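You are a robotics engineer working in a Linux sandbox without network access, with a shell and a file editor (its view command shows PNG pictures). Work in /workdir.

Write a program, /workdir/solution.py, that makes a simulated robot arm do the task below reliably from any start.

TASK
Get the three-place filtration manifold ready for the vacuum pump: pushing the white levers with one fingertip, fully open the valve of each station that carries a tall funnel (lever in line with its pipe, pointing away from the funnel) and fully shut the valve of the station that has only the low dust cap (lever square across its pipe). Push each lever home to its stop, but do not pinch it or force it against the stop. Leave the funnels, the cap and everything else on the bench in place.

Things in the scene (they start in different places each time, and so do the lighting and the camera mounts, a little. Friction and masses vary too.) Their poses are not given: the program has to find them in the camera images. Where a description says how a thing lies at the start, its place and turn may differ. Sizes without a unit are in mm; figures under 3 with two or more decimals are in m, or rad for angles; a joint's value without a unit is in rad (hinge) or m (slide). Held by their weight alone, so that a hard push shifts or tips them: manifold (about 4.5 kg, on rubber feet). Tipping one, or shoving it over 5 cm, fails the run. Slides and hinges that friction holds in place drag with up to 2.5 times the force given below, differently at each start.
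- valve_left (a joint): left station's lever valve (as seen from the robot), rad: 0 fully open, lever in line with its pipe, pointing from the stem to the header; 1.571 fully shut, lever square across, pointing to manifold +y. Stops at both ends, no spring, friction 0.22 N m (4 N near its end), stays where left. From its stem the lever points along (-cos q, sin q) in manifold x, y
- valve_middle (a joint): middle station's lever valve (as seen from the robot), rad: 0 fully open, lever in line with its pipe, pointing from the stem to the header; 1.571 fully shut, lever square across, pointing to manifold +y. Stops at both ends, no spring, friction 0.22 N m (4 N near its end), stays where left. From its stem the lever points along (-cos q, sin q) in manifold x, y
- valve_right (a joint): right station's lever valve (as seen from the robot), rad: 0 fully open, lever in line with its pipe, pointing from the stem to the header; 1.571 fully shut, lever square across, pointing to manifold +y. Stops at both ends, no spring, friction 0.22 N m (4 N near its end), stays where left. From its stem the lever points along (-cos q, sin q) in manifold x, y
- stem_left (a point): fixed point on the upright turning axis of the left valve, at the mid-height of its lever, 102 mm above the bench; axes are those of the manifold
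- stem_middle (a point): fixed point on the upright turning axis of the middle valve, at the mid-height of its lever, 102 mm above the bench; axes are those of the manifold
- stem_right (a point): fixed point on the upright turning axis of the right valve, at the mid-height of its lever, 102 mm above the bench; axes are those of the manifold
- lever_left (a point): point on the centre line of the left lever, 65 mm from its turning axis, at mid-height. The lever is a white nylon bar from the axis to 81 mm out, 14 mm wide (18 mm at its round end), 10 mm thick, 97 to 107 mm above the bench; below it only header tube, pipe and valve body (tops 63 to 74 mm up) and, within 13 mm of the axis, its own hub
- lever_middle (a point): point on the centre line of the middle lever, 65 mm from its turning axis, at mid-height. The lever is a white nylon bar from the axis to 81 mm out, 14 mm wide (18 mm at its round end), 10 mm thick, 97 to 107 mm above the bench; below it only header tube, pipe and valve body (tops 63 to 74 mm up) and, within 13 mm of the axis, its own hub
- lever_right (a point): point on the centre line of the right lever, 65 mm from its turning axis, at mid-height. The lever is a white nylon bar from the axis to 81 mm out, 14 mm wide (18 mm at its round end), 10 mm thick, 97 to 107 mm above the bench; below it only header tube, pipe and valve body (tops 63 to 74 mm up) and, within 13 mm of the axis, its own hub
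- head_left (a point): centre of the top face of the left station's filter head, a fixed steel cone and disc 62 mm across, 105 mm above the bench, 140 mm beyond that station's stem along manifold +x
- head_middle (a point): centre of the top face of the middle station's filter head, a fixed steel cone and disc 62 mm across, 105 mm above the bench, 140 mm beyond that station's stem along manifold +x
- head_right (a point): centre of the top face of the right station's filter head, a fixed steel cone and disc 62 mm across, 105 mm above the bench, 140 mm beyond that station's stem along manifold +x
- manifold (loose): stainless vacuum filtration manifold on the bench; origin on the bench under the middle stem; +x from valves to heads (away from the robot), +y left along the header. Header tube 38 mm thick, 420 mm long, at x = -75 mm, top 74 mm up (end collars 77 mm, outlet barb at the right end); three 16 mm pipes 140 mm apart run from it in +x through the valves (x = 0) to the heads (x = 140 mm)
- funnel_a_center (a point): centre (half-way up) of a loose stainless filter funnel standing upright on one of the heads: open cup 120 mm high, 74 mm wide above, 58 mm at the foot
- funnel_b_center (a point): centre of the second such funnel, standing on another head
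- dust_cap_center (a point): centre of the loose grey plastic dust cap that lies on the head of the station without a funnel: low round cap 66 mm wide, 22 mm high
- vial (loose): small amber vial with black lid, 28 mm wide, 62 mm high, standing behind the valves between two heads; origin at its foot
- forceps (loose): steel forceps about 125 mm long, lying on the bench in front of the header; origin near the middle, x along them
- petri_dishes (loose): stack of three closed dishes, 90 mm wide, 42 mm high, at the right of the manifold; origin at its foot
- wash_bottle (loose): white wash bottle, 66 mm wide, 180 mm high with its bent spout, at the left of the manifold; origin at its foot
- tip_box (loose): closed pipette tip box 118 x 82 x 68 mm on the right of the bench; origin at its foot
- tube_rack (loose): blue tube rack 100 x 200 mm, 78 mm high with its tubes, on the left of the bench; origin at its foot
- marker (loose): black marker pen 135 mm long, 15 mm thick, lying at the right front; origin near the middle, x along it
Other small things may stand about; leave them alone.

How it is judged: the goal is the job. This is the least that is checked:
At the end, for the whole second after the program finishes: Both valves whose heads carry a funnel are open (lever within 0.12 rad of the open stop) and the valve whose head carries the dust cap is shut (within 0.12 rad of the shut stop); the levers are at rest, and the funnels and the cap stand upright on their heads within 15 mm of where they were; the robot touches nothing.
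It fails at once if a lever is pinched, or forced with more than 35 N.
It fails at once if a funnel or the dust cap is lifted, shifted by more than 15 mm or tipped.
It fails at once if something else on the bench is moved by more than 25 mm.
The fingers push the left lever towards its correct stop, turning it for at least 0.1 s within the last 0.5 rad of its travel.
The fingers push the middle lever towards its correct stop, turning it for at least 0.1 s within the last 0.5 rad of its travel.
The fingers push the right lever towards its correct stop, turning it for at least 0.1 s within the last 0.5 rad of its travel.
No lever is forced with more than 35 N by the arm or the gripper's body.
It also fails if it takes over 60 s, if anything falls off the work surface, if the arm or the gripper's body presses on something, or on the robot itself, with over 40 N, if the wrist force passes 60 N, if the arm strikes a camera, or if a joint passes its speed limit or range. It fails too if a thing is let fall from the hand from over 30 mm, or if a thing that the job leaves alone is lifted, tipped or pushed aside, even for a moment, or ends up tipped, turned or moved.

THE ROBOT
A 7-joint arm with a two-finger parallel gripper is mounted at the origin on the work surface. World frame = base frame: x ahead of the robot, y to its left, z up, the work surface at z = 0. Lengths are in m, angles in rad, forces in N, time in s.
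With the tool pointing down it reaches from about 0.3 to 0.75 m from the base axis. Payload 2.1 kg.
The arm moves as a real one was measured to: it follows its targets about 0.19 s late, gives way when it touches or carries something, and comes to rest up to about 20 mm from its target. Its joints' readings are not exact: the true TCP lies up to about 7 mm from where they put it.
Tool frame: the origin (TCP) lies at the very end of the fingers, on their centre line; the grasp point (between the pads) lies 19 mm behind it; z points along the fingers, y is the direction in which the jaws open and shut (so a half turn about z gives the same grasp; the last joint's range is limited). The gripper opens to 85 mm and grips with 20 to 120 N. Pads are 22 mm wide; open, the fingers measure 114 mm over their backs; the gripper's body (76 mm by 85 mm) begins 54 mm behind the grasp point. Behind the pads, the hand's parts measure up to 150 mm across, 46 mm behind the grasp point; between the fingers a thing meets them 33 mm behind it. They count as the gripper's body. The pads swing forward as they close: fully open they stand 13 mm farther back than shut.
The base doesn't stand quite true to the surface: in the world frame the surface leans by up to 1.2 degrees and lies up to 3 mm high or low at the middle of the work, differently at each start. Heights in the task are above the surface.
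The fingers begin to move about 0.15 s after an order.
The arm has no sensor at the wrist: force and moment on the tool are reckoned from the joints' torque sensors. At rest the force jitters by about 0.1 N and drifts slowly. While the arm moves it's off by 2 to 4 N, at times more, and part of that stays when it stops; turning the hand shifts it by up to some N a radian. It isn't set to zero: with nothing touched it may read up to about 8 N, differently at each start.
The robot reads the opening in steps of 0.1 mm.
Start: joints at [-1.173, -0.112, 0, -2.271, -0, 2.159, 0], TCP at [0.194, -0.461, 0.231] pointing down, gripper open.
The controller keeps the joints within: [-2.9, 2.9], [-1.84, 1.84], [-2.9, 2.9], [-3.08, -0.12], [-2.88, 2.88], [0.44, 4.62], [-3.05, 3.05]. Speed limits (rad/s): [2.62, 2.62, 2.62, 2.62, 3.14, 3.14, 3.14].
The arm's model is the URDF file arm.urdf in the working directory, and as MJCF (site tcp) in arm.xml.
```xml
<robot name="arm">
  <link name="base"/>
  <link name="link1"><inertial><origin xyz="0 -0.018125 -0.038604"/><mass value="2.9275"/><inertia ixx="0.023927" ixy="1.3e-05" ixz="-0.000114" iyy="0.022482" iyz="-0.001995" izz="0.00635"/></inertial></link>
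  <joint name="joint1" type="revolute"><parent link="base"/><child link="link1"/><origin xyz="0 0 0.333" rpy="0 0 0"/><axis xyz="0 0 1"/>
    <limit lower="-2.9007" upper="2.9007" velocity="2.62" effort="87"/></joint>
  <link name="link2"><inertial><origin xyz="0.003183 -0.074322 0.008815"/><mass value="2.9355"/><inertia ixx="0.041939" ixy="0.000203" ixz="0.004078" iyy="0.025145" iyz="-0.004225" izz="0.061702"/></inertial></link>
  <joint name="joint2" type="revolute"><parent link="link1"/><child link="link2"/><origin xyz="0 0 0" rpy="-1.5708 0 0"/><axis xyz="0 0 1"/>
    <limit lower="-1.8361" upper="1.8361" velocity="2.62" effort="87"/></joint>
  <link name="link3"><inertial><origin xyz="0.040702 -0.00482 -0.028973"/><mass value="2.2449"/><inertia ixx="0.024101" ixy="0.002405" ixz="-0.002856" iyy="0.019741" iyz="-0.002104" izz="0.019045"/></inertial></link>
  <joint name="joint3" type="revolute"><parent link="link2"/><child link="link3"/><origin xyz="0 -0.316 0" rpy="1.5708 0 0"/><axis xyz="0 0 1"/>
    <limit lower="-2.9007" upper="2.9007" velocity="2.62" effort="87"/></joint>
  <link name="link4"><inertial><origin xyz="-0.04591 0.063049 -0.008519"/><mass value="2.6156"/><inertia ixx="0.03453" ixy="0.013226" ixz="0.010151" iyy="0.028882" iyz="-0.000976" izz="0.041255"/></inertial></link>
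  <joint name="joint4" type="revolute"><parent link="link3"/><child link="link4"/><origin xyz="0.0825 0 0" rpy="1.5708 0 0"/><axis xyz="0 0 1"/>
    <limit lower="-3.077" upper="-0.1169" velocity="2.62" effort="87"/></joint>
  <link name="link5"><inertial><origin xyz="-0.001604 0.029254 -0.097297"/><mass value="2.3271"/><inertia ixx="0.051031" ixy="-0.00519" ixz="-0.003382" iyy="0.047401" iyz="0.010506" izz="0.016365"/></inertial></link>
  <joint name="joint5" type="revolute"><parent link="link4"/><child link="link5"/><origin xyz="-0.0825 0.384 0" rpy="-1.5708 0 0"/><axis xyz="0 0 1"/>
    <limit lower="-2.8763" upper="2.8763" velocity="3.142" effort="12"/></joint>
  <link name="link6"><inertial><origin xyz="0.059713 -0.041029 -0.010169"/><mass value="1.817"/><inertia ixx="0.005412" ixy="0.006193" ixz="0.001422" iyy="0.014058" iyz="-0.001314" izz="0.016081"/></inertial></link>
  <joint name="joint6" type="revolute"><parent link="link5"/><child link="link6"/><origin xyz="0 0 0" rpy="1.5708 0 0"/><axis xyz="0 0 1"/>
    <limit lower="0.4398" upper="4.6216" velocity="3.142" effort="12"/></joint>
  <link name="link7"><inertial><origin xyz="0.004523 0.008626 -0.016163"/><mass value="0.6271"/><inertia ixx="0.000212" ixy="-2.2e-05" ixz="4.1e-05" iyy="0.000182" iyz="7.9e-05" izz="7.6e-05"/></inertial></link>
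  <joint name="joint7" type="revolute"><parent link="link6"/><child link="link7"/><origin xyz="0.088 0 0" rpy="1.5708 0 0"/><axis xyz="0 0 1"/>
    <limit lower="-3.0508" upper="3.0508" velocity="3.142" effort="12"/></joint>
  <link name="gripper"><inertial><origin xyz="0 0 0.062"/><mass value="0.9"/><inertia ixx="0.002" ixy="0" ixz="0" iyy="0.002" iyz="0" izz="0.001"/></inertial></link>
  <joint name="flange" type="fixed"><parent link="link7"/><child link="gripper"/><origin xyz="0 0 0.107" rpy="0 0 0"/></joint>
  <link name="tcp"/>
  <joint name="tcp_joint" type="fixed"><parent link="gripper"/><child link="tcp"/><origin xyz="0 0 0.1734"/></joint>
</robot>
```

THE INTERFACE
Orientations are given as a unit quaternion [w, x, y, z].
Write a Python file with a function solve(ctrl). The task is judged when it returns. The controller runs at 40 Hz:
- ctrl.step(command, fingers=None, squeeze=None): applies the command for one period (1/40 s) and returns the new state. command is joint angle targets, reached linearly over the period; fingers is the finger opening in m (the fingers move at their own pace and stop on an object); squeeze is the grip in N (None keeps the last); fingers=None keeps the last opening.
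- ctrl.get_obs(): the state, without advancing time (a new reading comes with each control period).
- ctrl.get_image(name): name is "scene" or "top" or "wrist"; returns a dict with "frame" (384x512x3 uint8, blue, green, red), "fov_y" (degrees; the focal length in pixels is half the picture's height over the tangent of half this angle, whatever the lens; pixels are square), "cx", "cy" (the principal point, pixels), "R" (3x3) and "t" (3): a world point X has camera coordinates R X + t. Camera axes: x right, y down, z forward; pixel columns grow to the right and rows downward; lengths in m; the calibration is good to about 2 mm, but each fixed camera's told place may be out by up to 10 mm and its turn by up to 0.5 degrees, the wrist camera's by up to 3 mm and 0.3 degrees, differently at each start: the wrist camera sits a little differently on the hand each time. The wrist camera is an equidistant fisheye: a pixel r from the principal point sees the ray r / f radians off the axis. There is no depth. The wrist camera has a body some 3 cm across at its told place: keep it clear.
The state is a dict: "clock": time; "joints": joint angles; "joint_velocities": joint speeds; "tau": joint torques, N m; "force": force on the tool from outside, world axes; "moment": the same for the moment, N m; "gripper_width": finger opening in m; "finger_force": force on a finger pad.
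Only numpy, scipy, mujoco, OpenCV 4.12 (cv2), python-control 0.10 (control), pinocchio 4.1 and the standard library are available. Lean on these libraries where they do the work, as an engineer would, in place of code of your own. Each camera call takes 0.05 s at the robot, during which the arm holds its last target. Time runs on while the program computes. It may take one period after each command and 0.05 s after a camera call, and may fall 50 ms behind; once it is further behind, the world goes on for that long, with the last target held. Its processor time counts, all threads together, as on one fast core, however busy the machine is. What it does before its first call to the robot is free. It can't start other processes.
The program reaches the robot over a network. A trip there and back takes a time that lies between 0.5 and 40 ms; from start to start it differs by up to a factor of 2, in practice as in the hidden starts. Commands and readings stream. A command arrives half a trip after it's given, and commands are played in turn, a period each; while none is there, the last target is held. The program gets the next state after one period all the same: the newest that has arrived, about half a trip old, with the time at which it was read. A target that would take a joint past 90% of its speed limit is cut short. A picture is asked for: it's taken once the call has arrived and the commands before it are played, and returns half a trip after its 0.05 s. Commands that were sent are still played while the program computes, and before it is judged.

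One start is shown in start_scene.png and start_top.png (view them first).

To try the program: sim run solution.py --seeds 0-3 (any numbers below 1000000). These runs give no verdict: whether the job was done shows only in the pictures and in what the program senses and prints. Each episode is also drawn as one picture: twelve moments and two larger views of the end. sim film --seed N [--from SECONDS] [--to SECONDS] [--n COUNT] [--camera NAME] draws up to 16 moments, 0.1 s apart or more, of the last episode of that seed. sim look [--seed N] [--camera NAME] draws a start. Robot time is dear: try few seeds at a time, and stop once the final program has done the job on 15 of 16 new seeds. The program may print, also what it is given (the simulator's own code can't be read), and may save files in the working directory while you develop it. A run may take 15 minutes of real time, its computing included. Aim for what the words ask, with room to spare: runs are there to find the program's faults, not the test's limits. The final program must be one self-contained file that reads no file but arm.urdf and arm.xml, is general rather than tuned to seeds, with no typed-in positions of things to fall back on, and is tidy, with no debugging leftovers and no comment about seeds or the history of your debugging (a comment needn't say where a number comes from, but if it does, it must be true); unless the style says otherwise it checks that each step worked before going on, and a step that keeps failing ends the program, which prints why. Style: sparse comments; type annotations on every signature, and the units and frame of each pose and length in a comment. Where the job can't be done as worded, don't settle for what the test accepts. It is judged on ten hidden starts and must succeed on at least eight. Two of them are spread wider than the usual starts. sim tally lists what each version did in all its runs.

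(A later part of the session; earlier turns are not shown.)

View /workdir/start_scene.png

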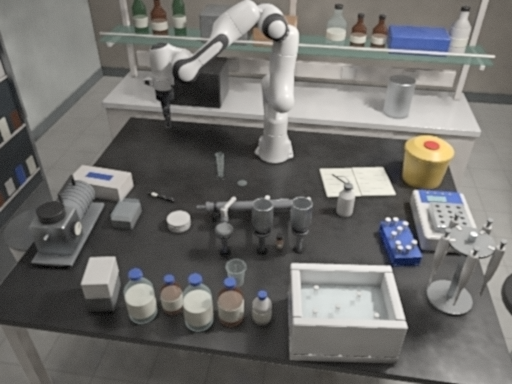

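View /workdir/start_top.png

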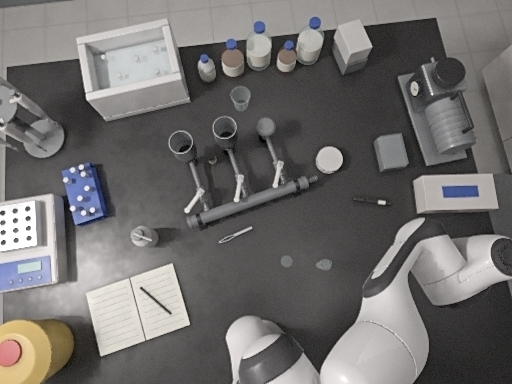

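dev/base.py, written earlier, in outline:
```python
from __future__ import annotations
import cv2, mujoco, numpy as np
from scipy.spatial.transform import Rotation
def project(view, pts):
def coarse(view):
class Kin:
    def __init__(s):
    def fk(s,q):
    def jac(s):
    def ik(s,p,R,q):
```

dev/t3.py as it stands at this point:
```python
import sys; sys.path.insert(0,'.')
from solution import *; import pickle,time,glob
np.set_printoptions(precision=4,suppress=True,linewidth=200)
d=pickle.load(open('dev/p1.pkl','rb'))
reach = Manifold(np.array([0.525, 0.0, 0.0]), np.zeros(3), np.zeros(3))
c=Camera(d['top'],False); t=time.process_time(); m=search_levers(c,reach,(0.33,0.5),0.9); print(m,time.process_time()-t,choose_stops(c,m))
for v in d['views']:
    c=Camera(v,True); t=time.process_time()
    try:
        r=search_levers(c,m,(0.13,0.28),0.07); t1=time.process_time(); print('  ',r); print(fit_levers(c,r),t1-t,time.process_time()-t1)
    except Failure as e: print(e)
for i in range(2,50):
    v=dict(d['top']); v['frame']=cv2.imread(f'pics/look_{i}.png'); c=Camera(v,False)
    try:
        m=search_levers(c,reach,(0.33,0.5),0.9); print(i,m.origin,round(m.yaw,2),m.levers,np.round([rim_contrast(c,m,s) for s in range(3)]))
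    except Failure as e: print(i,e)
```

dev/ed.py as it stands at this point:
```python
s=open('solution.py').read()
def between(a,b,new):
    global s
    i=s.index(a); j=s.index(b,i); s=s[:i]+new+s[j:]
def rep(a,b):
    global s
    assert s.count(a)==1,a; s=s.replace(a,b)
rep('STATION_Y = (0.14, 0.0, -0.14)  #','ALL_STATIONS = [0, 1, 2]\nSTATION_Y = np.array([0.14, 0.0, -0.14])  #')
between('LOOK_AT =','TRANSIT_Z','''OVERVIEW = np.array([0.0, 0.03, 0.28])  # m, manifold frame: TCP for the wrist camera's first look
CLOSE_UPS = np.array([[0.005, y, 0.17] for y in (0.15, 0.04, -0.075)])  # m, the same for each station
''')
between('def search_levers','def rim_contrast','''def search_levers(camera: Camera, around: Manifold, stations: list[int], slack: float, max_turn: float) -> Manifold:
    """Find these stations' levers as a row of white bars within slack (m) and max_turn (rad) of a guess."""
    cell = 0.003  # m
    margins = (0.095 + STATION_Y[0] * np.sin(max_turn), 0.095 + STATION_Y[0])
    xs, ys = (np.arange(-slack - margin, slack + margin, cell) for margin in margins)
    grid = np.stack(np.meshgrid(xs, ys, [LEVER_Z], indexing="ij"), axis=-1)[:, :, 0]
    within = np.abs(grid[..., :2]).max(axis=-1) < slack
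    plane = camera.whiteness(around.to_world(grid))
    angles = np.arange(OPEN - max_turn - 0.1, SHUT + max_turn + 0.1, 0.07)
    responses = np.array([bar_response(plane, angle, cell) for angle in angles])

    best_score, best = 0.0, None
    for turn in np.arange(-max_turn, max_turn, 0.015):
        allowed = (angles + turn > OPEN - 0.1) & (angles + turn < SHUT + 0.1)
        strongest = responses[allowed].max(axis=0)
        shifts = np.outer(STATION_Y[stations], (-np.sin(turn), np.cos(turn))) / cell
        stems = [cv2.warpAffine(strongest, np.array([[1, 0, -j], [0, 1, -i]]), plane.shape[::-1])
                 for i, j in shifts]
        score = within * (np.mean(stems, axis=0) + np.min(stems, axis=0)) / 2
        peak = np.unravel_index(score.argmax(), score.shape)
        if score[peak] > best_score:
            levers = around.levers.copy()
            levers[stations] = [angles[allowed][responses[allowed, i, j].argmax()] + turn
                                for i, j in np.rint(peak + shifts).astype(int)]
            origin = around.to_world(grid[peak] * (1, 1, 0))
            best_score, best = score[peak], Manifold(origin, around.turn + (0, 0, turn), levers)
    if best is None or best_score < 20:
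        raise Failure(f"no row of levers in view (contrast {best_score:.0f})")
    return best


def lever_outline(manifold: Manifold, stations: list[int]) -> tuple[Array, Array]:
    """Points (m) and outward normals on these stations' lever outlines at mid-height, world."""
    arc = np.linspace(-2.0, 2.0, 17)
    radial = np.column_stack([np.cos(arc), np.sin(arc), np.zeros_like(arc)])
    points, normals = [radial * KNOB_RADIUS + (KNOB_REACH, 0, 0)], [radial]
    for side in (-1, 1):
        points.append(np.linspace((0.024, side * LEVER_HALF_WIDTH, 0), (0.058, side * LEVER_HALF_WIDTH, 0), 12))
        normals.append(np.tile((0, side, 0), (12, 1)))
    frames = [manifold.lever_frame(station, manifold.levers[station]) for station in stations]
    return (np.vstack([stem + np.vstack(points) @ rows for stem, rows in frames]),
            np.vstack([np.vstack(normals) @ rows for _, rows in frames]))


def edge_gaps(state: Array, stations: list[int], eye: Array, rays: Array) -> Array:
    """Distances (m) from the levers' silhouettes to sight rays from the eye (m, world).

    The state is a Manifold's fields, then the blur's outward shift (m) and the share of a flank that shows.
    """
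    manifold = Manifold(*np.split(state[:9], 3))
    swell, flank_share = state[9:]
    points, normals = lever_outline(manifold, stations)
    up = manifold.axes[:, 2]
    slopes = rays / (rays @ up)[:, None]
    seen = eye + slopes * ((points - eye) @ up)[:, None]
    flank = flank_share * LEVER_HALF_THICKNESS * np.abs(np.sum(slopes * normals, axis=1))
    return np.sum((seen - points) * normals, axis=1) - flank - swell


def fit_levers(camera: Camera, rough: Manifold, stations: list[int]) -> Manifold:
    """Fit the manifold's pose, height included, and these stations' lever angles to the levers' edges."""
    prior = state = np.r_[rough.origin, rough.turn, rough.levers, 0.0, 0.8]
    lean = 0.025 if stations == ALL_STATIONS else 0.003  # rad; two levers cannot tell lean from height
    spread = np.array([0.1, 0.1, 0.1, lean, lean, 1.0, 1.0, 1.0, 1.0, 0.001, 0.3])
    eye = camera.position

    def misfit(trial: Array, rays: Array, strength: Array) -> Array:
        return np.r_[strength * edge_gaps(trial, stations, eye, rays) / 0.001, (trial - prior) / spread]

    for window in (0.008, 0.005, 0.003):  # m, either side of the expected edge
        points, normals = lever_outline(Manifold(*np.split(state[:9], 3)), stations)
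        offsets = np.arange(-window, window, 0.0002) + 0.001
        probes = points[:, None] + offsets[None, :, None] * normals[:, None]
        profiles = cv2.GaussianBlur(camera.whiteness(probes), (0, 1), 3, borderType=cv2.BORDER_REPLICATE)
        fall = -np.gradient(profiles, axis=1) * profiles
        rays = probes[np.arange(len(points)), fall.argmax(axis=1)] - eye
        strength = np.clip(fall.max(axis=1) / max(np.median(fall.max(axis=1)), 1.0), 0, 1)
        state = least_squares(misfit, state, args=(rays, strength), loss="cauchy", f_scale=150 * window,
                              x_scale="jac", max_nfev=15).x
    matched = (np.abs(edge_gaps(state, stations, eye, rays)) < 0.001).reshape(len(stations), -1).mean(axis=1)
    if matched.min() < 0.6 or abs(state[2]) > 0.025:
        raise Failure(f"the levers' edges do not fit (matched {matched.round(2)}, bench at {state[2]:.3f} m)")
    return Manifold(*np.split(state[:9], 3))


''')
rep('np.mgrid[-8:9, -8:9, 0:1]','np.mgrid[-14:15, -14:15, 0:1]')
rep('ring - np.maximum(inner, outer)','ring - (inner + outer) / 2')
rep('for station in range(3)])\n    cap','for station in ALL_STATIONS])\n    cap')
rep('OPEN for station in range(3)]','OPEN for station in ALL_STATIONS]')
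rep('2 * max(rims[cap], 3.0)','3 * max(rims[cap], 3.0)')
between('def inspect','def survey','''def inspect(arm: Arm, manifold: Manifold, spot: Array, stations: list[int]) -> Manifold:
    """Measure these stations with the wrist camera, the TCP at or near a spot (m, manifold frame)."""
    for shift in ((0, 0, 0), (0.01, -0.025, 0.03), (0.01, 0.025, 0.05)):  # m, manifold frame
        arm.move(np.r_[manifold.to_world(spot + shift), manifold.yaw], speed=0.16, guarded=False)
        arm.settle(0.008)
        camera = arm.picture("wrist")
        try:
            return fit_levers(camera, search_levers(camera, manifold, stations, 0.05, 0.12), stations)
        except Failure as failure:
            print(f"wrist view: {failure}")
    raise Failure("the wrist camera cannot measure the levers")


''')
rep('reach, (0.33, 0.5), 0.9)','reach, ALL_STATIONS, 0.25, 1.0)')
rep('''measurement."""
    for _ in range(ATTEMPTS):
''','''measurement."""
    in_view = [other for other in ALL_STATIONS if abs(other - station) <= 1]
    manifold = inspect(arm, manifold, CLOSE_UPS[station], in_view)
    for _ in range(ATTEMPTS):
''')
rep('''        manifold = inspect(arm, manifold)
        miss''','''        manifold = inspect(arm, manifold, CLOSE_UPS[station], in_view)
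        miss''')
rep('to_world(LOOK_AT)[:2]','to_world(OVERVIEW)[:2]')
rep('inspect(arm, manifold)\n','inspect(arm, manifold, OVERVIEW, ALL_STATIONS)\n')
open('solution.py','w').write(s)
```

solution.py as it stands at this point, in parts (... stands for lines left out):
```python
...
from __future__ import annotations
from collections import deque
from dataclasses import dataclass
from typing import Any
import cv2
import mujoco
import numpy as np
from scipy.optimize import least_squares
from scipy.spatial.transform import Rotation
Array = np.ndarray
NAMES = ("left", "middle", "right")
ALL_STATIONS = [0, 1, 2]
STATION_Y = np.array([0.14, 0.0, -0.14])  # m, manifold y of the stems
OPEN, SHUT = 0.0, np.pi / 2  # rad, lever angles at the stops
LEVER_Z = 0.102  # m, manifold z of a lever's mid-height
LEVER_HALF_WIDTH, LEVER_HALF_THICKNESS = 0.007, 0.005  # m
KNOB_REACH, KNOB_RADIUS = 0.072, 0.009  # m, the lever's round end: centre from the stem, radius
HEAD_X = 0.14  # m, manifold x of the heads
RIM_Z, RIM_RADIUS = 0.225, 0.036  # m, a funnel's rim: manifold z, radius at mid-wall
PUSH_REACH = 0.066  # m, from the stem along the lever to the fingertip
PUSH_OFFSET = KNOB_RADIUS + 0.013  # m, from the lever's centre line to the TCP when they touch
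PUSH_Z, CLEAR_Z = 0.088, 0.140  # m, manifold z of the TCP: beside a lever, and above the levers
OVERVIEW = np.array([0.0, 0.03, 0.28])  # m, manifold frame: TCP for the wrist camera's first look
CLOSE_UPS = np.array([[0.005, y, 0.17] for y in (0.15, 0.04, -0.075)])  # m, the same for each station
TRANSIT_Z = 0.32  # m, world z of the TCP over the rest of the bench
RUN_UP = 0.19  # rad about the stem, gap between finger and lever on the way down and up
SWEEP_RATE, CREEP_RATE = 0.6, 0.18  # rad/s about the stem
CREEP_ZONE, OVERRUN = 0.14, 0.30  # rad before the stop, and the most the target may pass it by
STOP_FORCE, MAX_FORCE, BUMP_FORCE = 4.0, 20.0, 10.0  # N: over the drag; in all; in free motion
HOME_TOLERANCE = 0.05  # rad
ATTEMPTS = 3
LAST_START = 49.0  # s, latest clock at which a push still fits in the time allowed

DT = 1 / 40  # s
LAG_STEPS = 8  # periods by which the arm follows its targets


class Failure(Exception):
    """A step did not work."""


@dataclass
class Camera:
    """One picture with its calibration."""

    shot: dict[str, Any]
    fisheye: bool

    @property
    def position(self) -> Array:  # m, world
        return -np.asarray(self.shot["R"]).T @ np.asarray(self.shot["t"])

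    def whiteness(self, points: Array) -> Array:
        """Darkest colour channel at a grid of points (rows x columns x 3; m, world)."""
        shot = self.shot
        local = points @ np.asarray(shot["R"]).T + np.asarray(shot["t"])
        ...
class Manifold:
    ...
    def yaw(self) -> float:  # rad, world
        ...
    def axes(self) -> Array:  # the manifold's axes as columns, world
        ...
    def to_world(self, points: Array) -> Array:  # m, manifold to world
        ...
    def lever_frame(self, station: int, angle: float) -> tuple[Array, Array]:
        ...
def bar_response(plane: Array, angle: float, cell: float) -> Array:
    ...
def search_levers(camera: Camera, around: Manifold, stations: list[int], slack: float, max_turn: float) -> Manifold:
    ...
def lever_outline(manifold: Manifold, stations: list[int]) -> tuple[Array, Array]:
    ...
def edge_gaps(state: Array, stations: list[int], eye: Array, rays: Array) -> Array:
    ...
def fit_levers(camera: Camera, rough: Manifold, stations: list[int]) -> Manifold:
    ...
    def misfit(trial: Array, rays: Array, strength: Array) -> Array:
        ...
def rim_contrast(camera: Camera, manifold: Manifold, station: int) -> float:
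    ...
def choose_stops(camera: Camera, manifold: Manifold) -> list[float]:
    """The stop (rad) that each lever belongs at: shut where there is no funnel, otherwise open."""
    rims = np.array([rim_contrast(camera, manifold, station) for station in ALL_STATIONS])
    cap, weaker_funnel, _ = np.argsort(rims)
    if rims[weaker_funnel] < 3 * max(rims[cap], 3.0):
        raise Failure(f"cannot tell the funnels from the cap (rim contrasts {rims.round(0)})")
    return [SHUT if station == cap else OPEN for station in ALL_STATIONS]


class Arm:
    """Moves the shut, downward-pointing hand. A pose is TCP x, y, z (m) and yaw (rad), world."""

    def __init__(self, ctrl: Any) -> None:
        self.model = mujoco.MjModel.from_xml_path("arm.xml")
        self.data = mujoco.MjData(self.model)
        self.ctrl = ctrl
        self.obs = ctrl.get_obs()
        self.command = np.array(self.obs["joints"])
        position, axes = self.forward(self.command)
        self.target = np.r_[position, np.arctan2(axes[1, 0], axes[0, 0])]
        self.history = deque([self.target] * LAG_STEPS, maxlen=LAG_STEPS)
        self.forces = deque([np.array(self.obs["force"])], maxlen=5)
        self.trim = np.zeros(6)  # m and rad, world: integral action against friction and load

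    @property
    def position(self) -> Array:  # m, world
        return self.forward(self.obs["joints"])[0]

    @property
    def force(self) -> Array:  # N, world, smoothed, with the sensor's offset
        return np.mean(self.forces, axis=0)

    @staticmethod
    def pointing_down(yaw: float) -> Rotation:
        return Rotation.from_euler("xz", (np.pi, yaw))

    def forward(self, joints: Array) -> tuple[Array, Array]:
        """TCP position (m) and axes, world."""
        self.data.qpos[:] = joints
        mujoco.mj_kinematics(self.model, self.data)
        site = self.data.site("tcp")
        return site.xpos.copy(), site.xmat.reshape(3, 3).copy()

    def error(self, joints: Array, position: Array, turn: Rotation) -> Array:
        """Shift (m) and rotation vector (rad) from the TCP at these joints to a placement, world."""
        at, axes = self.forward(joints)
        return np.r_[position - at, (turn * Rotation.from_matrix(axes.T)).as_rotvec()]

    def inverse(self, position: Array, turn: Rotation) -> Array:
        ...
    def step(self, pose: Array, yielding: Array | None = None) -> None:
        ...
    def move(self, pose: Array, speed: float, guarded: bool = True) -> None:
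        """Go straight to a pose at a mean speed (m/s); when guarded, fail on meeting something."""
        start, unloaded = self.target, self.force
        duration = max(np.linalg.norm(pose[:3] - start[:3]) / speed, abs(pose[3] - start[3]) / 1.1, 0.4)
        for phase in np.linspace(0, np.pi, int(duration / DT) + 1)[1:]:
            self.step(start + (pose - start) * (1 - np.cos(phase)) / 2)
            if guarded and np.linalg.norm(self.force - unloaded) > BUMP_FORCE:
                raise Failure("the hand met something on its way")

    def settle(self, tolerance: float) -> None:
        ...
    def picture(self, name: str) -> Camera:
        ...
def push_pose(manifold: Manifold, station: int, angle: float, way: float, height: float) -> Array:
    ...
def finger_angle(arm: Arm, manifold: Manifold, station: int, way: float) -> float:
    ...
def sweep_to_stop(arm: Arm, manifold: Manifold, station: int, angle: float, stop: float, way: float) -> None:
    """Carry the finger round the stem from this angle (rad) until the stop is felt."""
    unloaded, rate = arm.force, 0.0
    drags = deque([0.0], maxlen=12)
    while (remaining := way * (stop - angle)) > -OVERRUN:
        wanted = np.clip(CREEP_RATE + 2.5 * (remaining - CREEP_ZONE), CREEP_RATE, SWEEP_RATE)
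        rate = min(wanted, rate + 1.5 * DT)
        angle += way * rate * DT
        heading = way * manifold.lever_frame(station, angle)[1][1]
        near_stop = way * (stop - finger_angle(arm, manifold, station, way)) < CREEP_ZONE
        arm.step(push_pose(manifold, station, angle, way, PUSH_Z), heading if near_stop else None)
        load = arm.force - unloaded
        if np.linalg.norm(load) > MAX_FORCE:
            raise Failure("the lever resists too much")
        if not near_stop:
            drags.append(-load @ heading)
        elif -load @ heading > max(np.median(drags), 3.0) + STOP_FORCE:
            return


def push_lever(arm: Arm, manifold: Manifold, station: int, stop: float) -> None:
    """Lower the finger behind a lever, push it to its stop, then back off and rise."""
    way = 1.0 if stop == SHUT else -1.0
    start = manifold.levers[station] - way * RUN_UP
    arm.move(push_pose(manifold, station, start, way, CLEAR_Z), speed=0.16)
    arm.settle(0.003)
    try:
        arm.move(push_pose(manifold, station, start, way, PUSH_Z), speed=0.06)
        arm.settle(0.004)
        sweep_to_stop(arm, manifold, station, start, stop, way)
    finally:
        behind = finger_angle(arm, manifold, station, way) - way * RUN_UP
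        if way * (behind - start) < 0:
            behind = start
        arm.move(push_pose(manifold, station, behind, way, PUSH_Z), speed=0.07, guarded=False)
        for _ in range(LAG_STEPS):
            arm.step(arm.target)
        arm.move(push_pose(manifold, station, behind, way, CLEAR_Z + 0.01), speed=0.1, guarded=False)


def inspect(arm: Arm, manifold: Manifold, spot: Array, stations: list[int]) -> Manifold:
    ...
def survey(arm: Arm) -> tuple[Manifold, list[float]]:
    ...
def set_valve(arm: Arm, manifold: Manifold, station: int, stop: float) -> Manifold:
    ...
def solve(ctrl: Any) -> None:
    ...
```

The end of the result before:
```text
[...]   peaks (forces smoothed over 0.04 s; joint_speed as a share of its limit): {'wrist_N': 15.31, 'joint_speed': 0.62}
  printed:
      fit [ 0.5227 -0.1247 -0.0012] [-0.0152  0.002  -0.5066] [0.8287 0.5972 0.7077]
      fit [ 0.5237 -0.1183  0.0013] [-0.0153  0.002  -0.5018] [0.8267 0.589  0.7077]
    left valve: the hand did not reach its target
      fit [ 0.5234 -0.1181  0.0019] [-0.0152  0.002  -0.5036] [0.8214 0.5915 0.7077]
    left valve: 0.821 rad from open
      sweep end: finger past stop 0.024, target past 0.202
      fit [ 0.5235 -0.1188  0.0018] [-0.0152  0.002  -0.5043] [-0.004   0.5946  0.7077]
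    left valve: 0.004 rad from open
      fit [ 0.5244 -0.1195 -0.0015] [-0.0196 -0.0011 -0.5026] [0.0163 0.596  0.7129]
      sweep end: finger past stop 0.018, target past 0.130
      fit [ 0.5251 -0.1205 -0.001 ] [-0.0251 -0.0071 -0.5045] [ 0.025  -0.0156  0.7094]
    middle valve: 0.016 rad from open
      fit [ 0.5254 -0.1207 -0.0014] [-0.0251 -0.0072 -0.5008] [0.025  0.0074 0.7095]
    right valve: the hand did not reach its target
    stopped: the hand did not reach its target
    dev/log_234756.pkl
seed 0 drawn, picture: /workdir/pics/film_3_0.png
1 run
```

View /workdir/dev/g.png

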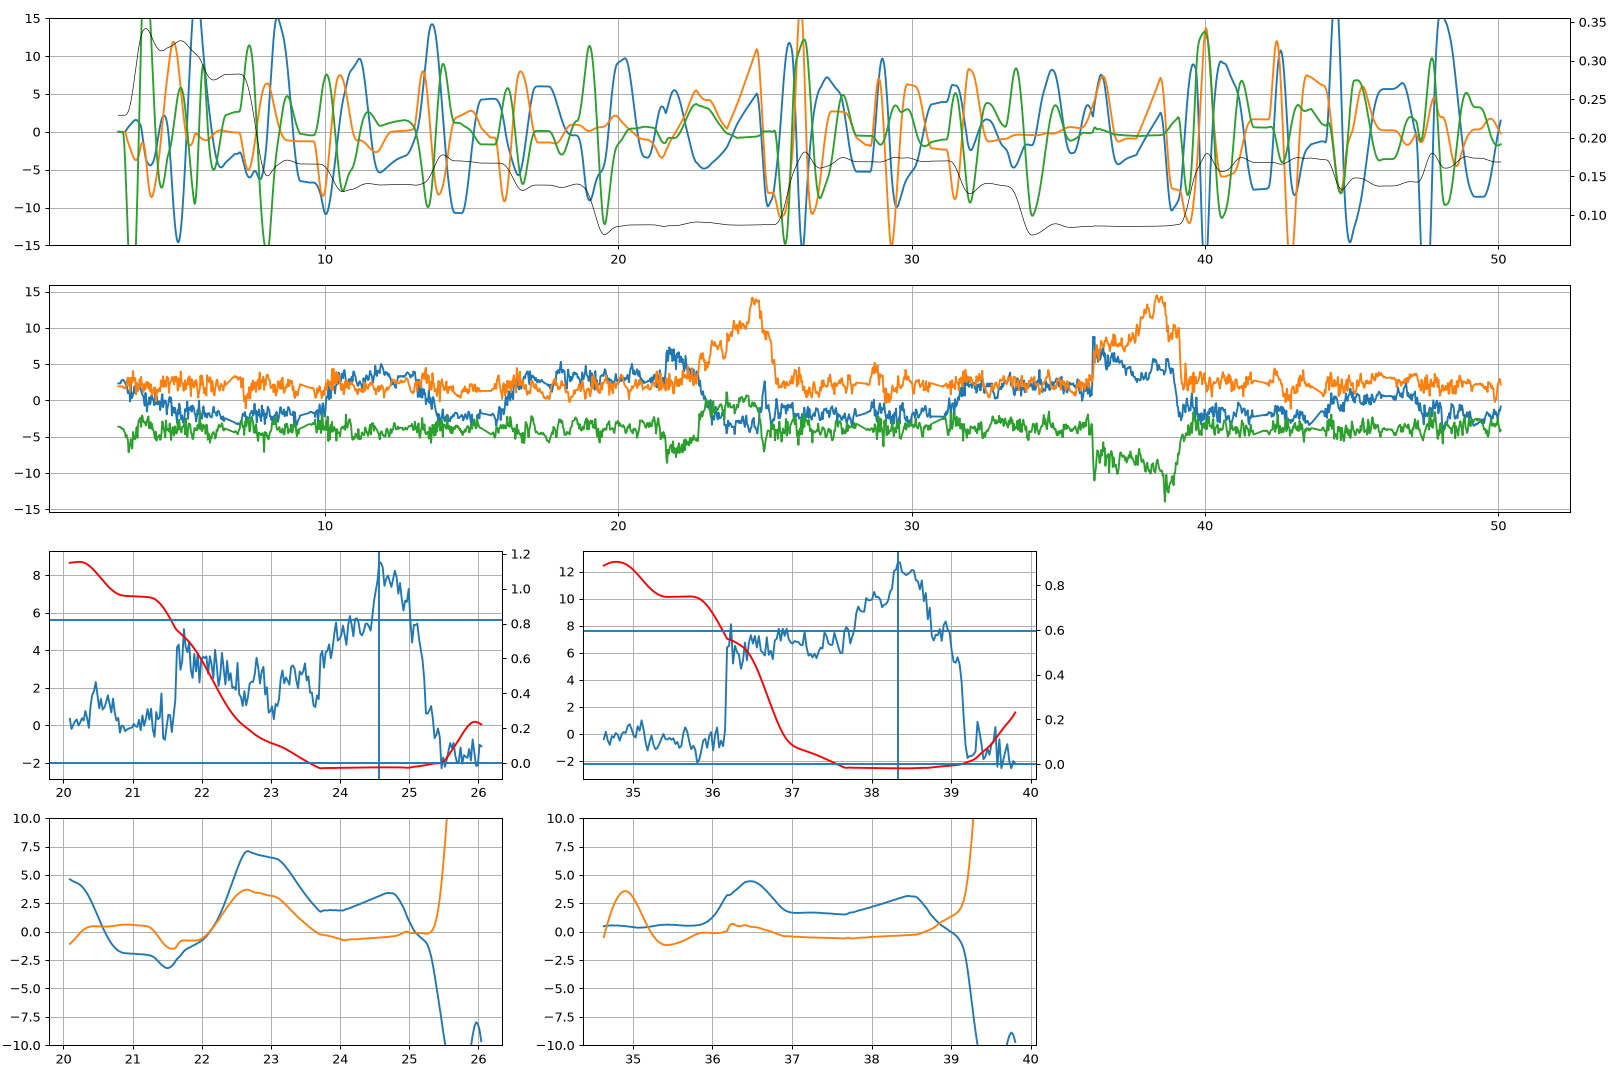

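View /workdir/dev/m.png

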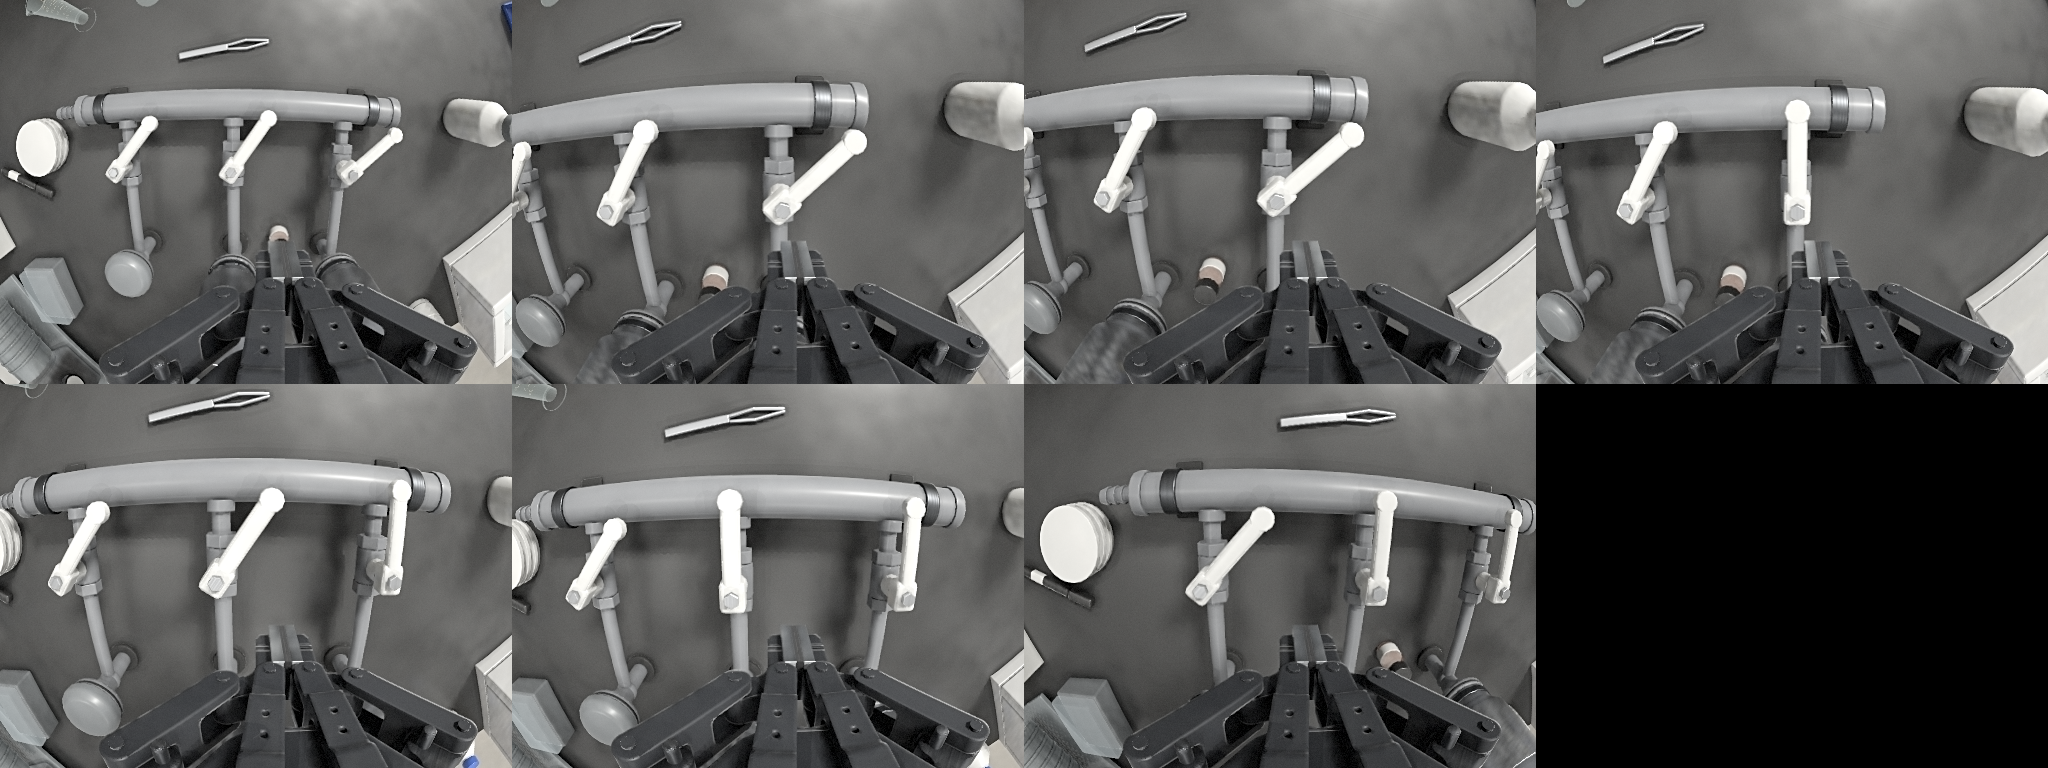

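```bash
cd /workdir; cat > dev/ident.py <<'E'
import sys; sys.path.insert(0,'dev')
from base import *; import pickle
from scipy.optimize import least_squares
np.set_printoptions(precision=3,suppress=True,linewidth=200)
class Plant:
    h=0.005
    def __init__(s,P,q):
        s.P=P; s.m=mujoco.MjModel.from_xml_path('arm.xml'); s.d=mujoco.MjData(s.m); m=s.m
        m.opt.timestep=s.h; m.opt.gravity[:]=0; m.dof_frictionloss[:]=P['fc']; m.dof_damping[:]=P['Dq']
        m.dof_solimp[:,:2]=0.9999; m.dof_solref[:,0]=0.01; m.dof_armature[:]+=P['arm']
        s.d.qpos[:]=q; s.J=np.zeros((6,7)); s.Jt=np.zeros((6,7)); s.b=m.body('gripper').id; s.ext=None; s.F=np.zeros(3)
        s.Kx=np.repeat(P['Kx'],3); s.Dx=np.repeat(P['Dx'],3); s.f=np.array(q)
    def sub(s,qd):
        P,d,J=s.P,s.d,s.J
        s.f+=(qd-s.f)*(1-np.exp(-s.h/P['tf'][0]))
        mujoco.mj_step1(s.m,d); mujoco.mj_jacBody(s.m,d,J[:3],J[3:],s.b); e=s.f-d.qpos
        x=d.xmat[s.b].reshape(3,3)
        tau=P['Kq']*e+J.T@(s.Kx*(J@e)-s.Dx*(J@d.qvel)+np.r_[0,0,P['w'][0],np.cross(x@np.r_[P['w'][1:],0],[0,0,1])])+P['b']
        if s.ext:
            mujoco.mj_jacSite(s.m,d,s.Jt[:3],s.Jt[3:],0); s.F=s.ext(d.site_xpos[0]); tau+=s.Jt[:3].T@s.F
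        d.qfrc_applied[:]=tau; mujoco.mj_step2(s.m,d)
P0=dict(Kq=np.array([40,30,50,25,35,25,10.]),Dq=np.array([6,8,7,7,3,2,1.5]),Kx=np.array([600,15.]),Dx=np.array([37,2.]),fc=np.array([1.2,1.2,1.3,1.3,.8,.4,.3]),arm=np.array([.1]),tf=np.array([.03]),delay=np.array([.04]),b=np.zeros(7),w=np.zeros(3))
keys=list(P0); sizes=np.cumsum([len(P0[k]) for k in keys])[:-1]
def unpack(x): return {k:(v if k in'bw' else P0[k]*np.exp(v)) for k,v in zip(keys,np.split(x,sizes))}
if __name__=='__main__':
    d=pickle.load(open('dev/p1.pkl','rb'))
    t=np.array([o['clock'] for _,o in d['log']]); qc=np.array([q for q,_ in d['log']]); qm=np.array([o['joints'] for _,o in d['log']])
    T=np.arange(t[0],t[-1],Plant.h)
    def sim(x):
        P=unpack(x); p=Plant(P,qm[0]); Q=np.array([np.interp(T-P['delay'][0],t,qc[:,j]) for j in range(7)]).T; out=[]
        for q in Q: out.append(p.d.qpos.copy()); p.sub(q)
        out=np.array(out); return np.array([np.interp(t,T,out[:,j]) for j in range(7)]).T
    def res(x): return np.r_[((sim(x)-qm)[::3]/0.01*[1,1,1,1,.6,.6,.3]).ravel(),x*0.7]
    from multiprocessing import Pool
    pool=Pool(4)
    def jac(x):
        R=pool.map(res,[x]+list(x+0.02*np.eye(len(x)))); return (np.array(R[1:])-R[0]).T/0.02
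    r=least_squares(res,np.zeros(sum(map(len,P0.values()))),jac,max_nfev=25,verbose=1)
    P=unpack(r.x); print(P); print(1000*(sim(r.x)-qm).std(0)); pickle.dump(P,open('dev/P.pkl','wb'))
E
export OMP_NUM_THREADS=1 OPENBLAS_NUM_THREADS=1; time python dev/ident.py
```

```text
`xtol` termination condition is satisfied.
Function evaluations 24, initial cost 9.6534e+02, final cost 3.5426e+00, first-order optimality 9.41e-02.
{'Kq': array([37.131, 25.096, 45.167, 21.958, 35.   , 23.277, 11.057]), 'Dq': array([5.495, 5.791, 6.935, 5.339, 3.002, 2.421, 1.386]), 'Kx': array([371.13 ,  13.378]), 'Dx': array([36.075,  1.864]), 'fc': array([0.883, 1.057, 0.893, 0.841, 0.8  , 0.668, 0.535]), 'arm': array([0.062]), 'tf': array([0.032]), 'delay': array([0.048]), 'b': array([ 0.437,  0.2  , -0.42 ,  0.062, -0.001,  0.257,  0.018]), 'w': array([-2.536,  0.082,  0.028])}
[0.216 0.587 0.086 0.501 0.011 0.398 0.418]

real	1m26.682s
user	4m17.820s
sys	0m0.408s
```

```bash
cd /workdir; cat > dev/ed2.py <<'E'
exec(open('dev/ed.py').read().split("rep('STATION_Y")[0])
between('LAG_STEPS = 8','\n\nclass Failure','''LAG_STEPS = 4  # periods by which the arm follows its targets, given the feed-forward

# The arm acts as springs and dampers at its joints and flange, with dry friction (fitted to logged motion).
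JOINT_STIFFNESS = np.diag([37.0, 25.0, 45.0, 22.0, 35.0, 23.0, 11.0])  # N m/rad
JOINT_DAMPING = np.diag([5.5, 5.8, 6.9, 5.3, 3.0, 2.4, 1.4])  # N m s/rad
JOINT_FRICTION = np.array([0.88, 1.06, 0.89, 0.84, 0.8, 0.67, 0.53])  # N m
FLANGE_STIFFNESS = np.diag(np.repeat((370.0, 13.4), 3))  # N/m, N m/rad
FLANGE_DAMPING = np.diag(np.repeat((36.0, 1.9), 3))  # N s/m, N m s/rad
P_GAIN, I_GAIN, FRICTION_SHARE = 0.8, 2.0, 0.75
''')
between('        self.command = np.array(self.obs','    @property\n    def position','''        joints = np.array(self.obs["joints"])
        position, axes = self.forward(joints)
        self.target = np.r_[position, np.arctan2(axes[1, 0], axes[0, 0])]
        self.plan = deque([self.inverse(self.target, joints)] * LAG_STEPS, maxlen=LAG_STEPS)  # rad, joints
        self.forces = deque([np.array(self.obs["force"])], maxlen=5)
        self.trim = np.zeros(7)  # N m, integral action against steady loads
        self.friction = np.zeros(7)  # N m, friction being offset

''')
between('    @staticmethod\n    def pointing_down','    def forward','')
between('    def error(','    def move(','''    def inverse(self, pose: Array, near: Array) -> Array:
        """Joints (rad) for a pose, close to the given ones, with joint 3 held."""
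        joints, free = near.copy(), [0, 1, 3, 4, 5, 6]
        turn = Rotation.from_euler("xz", (np.pi, pose[3]))
        jacobian = np.zeros((6, 7))
        for _ in range(3):
            position, axes = self.forward(joints)
            error = np.r_[pose[:3] - position, (turn * Rotation.from_matrix(axes.T)).as_rotvec()]
            mujoco.mj_comPos(self.model, self.data)
            mujoco.mj_jacSite(self.model, self.data, jacobian[:3], jacobian[3:], self.model.site("tcp").id)
            part = jacobian[:, free]
            joints[free] += np.linalg.solve(part.T @ part + 1e-4 * np.eye(6), part.T @ error)
        return np.clip(joints, self.model.jnt_range[:, 0] + 0.1, self.model.jnt_range[:, 1] - 0.1)

    def impedance(self, joints: Array) -> tuple[Array, Array]:
        """Stiffness (N m/rad) and damping (N m s/rad) that the joints feel in this posture."""
        self.forward(joints)
        mujoco.mj_comPos(self.model, self.data)
        jacobian = np.zeros((6, 7))
        mujoco.mj_jacBody(self.model, self.data, jacobian[:3], jacobian[3:], self.model.body("gripper").id)
        return (JOINT_STIFFNESS + jacobian.T @ FLANGE_STIFFNESS @ jacobian,
                JOINT_DAMPING + jacobian.T @ FLANGE_DAMPING @ jacobian)

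    def step(self, pose: Array, integrate: bool = True) -> None:
        """Track a pose for one period: damping and friction fed forward, PI action on the joints' error."""
        joints = self.inverse(pose, self.plan[-1])
        velocity = (joints - self.plan[-1]) / DT
        error = self.plan[0] - self.obs["joints"]
        stiffness, damping = self.impedance(joints)
        if integrate:
            self.trim = np.clip(self.trim + I_GAIN * DT * stiffness @ error, -8.0, 8.0)
        sliding = np.tanh((velocity + 2.0 * error) / 0.012)
        self.friction += 0.5 * (FRICTION_SHARE * JOINT_FRICTION * sliding - self.friction)
        lead = np.linalg.solve(stiffness, damping @ velocity + self.friction + self.trim)
        self.obs = self.ctrl.step(joints + lead + P_GAIN * error, fingers=0.0, squeeze=20.0)
        self.target = pose
        self.plan.append(joints)
        self.forces.append(np.array(self.obs["force"]))

''')
rep('''np.linspace(0, np.pi, int(duration / DT) + 1)[1:]:
            self.step(start + (pose - start) * (1 - np.cos(phase)) / 2)''','''np.linspace(0, 1, int(duration / DT) + 1)[1:]:
            self.step(start + (pose - start) * phase**3 * (10 - 15 * phase + 6 * phase**2))''')
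rep("/ 1.1, 0.4)","/ 1.0, 0.6)")
between('    unloaded, rate = arm.force','def push_lever','''    unloaded, rate = arm.force, 0.0
    drags, gaps = deque([0.0], maxlen=16), deque([np.inf], maxlen=10)
    while (remaining := way * (stop - angle)) > -OVERRUN:
        wanted = np.clip(CREEP_RATE + 2.5 * (remaining - CREEP_ZONE), CREEP_RATE, SWEEP_RATE)
        rate = min(wanted, rate + 1.5 * DT)
        angle += way * rate * DT
        gaps.append(way * (stop - finger_angle(arm, manifold, station, way)))
        near_stop, stalled = gaps[-1] < CREEP_ZONE, gaps[0] - gaps[-1] < 0.01
        arm.step(push_pose(manifold, station, angle, way, PUSH_Z), integrate=not near_stop)
        load = arm.force - unloaded
        resistance = -way * load @ manifold.lever_frame(station, angle)[1][1]
        if np.linalg.norm(load) > MAX_FORCE:
            raise Failure("the lever resists too much")
        if not near_stop:
            drags.append(resistance)
        elif stalled and resistance > np.median(drags) + STOP_FORCE:
            return


''')
rep('= 4.0, 20.0, 10.0','= 3.0, 20.0, 10.0')
rep('''    arm.settle(0.003)
    try:''','''    arm.settle(0.004)
    unloaded_trim = arm.trim
    try:''')
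rep('''    finally:
''','''    finally:
        arm.trim = unloaded_trim
''')
open('solution.py','w').write(s)
E
python dev/ed2.py
cat > dev/off.py <<'E'
import sys; sys.path.insert(0,'.'); sys.path.insert(0,'dev')
import solution as S; from solution import *; import pickle,copy
from ident import Plant; from base import Kin
np.set_printoptions(precision=1,suppress=True,linewidth=200)
P0=pickle.load(open('dev/P.pkl','rb'))
class Fake:
    def __init__(s,seed):
        r=s.r=np.random.default_rng(seed); P=copy.deepcopy(P0); P['fc']*=r.uniform(.6,1.5,7); P['b']=r.uniform(-.5,.5,7)*[1,1,1,1,.5,.5,.2]; P['w'][0]=r.uniform(-3,3)
        for k in('Kq','Kx','Dq'): P[k]=P[k]*r.uniform(.85,1.15)
        q=np.array([-1.173,-.112,0,-2.271,0,2.159,0]); s.p=Plant(P,q); s.n=r.integers(3,13); s.buf=[q]*20; s.last=q; s.t=3; s.log=[]; s.vmax=0
        s.m=Manifold(np.array([r.uniform(.45,.61),r.uniform(-.18,.18),0]),np.array([0,0,r.uniform(-.7,.6)]),r.uniform(.3,1.3,3)); s.fr=r.uniform(.22,.55,3)/.072
        s.stops=[0.,0.,0.]; s.stops[r.integers(3)]=SHUT; s.p.ext=s.ext; s.Fm=0; s.upd()
    def upd(s): s.fr_=[s.m.lever_frame(i,s.m.levers[i]) for i in range(3)]
    def ext(s,p):
        if p[2]>.107: return np.zeros(3)
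        for i,(st,rows) in enumerate(s.fr_):
            a,c,_=rows@(p-st)
            if .04<a<.09 and abs(c)<.022:
                f=(.022-abs(c))*1e4
                if f>s.fr[i]:
                    q=np.clip(s.m.levers[i]-np.sign(c)*(f-s.fr[i])/1e4/a,0,SHUT); f-=abs(q-s.m.levers[i])*a*1e4; s.m.levers[i]=q; s.upd()
                s.Fm=max(s.Fm,f-s.fr[i]); return np.sign(c)*f*rows[1]
        return np.zeros(3)
    def get_obs(s): return dict(clock=s.t,joints=s.p.d.qpos.copy(),force=s.p.F+s.r.normal(0,1,3))
    def step(s,q,**k):
        q=s.last+np.clip(q-s.last,-.059,.059)
        for i in range(5): s.buf.append(s.last+(q-s.last)*(i+1)/5); s.p.sub(s.buf[-s.n])
        s.last=q; s.t+=DT; s.vmax=max(s.vmax,np.abs(s.p.d.qvel).max()); return s.get_obs()
    def get_image(s,n):
        for _ in range(16): s.step(s.last)
_step=Arm.step
def step(a,p,integrate=True):
    _step(a,p,integrate); a.ctrl.log.append(np.r_[a.ctrl.t,a.position,a.forward(a.plan[0])[0]])
Arm.step=step
def run(a):
    seed,par=a
    for k,v in par.items(): setattr(S,k,v)
    f=Fake(seed); msgs=[]; S.print=msgs.append
    S.survey=lambda arm:(copy.deepcopy(f.m),f.stops); S.search_levers=lambda *a:0; S.fit_levers=lambda *a:copy.deepcopy(f.m)
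    S.solve(f); L=np.array(f.log); e=1000*(L[:,1:4]-L[:,4:7]); low=L[:,6]<.0885; mid=(L[:,6]<.115)&~low&(np.gradient(L[:,6])<0)
    return f.t,len(msgs)!=4,np.abs(e[low,2]).max() if low.any() else 99,np.abs(e[mid,:2]).max() if mid.any() else 99,np.abs(e[L[:,6]<.18]).max(),f.Fm,f.vmax,L,msgs
if __name__=='__main__':
    from multiprocessing import Pool
    for par in eval(sys.argv[1]):
        R=Pool(4).map(run,[(s,par) for s in range(12)]); A=np.array([r[:7] for r in R],float); print(par,'t,fail,z,xy,all,F,v mean',A.mean(0),'max',A.max(0),flush=True)
    import matplotlib; matplotlib.use('Agg'); import matplotlib.pyplot as plt
    fig,ax=plt.subplots(4,1,figsize=(18,12))
    for a,r in zip(ax,R): L=r[7]; a.plot(L[:,0],1000*(L[:,1:4]-L[:,4:7])); a.set_ylim(-15,15); a.grid(); a.twinx().plot(L[:,0],L[:,3],'k',lw=.5)
    for r in R:
        if r[1]: print(r[8])
    plt.tight_layout(); plt.savefig('dev/g.png',dpi=90)
E
export OMP_NUM_THREADS=1 OPENBLAS_NUM_THREADS=1; time python dev/off.py "[dict(P_GAIN=p,I_GAIN=i,LAG_STEPS=l) for p,i,l in [(0.4,1,4),(0.4,2,4),(0.8,1,4),(1.2,2,4),(0.8,2,3),(0.8,2,5),(0.8,2,4)]]"
```

View /workdir/dev/g.png

```text
{'P_GAIN': 0.4, 'I_GAIN': 1, 'LAG_STEPS': 4} t,fail,z,xy,all,F,v mean [38.5  0.   7.7  2.6 17.   4.   2.2] max [42.6  0.   9.6  3.9 20.7  4.5  2.3]
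{'P_GAIN': 0.4, 'I_GAIN': 2, 'LAG_STEPS': 4} t,fail,z,xy,all,F,v mean [39.3  0.   8.9  2.8 18.9  4.4  2.2] max [42.4  0.  11.5  5.  24.4  5.1  2.3]
{'P_GAIN': 0.8, 'I_GAIN': 1, 'LAG_STEPS': 4} t,fail,z,xy,all,F,v mean [38.9  0.   7.2  2.3 17.5  4.6  2.2] max [43.6  0.   9.6  3.3 22.7  5.3  2.3]
{'P_GAIN': 1.2, 'I_GAIN': 2, 'LAG_STEPS': 4} t,fail,z,xy,all,F,v mean [38.4  0.1  7.   2.  19.9  4.5  2.2] max [45.   1.  11.2  3.  26.9  5.1  2.4]
{'P_GAIN': 0.8, 'I_GAIN': 2, 'LAG_STEPS': 3} t,fail,z,xy,all,F,v mean [39.8  0.  10.   2.8 23.5  4.5  2.2] max [46.2  0.  13.5  3.9 30.7  5.5  2.4]
{'P_GAIN': 0.8, 'I_GAIN': 2, 'LAG_STEPS': 5} t,fail,z,xy,all,F,v mean [39.   0.   6.1  2.3 15.1  4.5  2.1] max [43.6  0.   9.2  4.2 20.   5.2  2.3]
{'P_GAIN': 0.8, 'I_GAIN': 2, 'LAG_STEPS': 4} t,fail,z,xy,all,F,v mean [39.4  0.   8.1  2.4 19.3  4.5  2.2] max [44.2  0.  11.5  4.1 25.4  5.   2.3]

real	0m52.468s
user	3m2.270s
sys	0m1.344s
```

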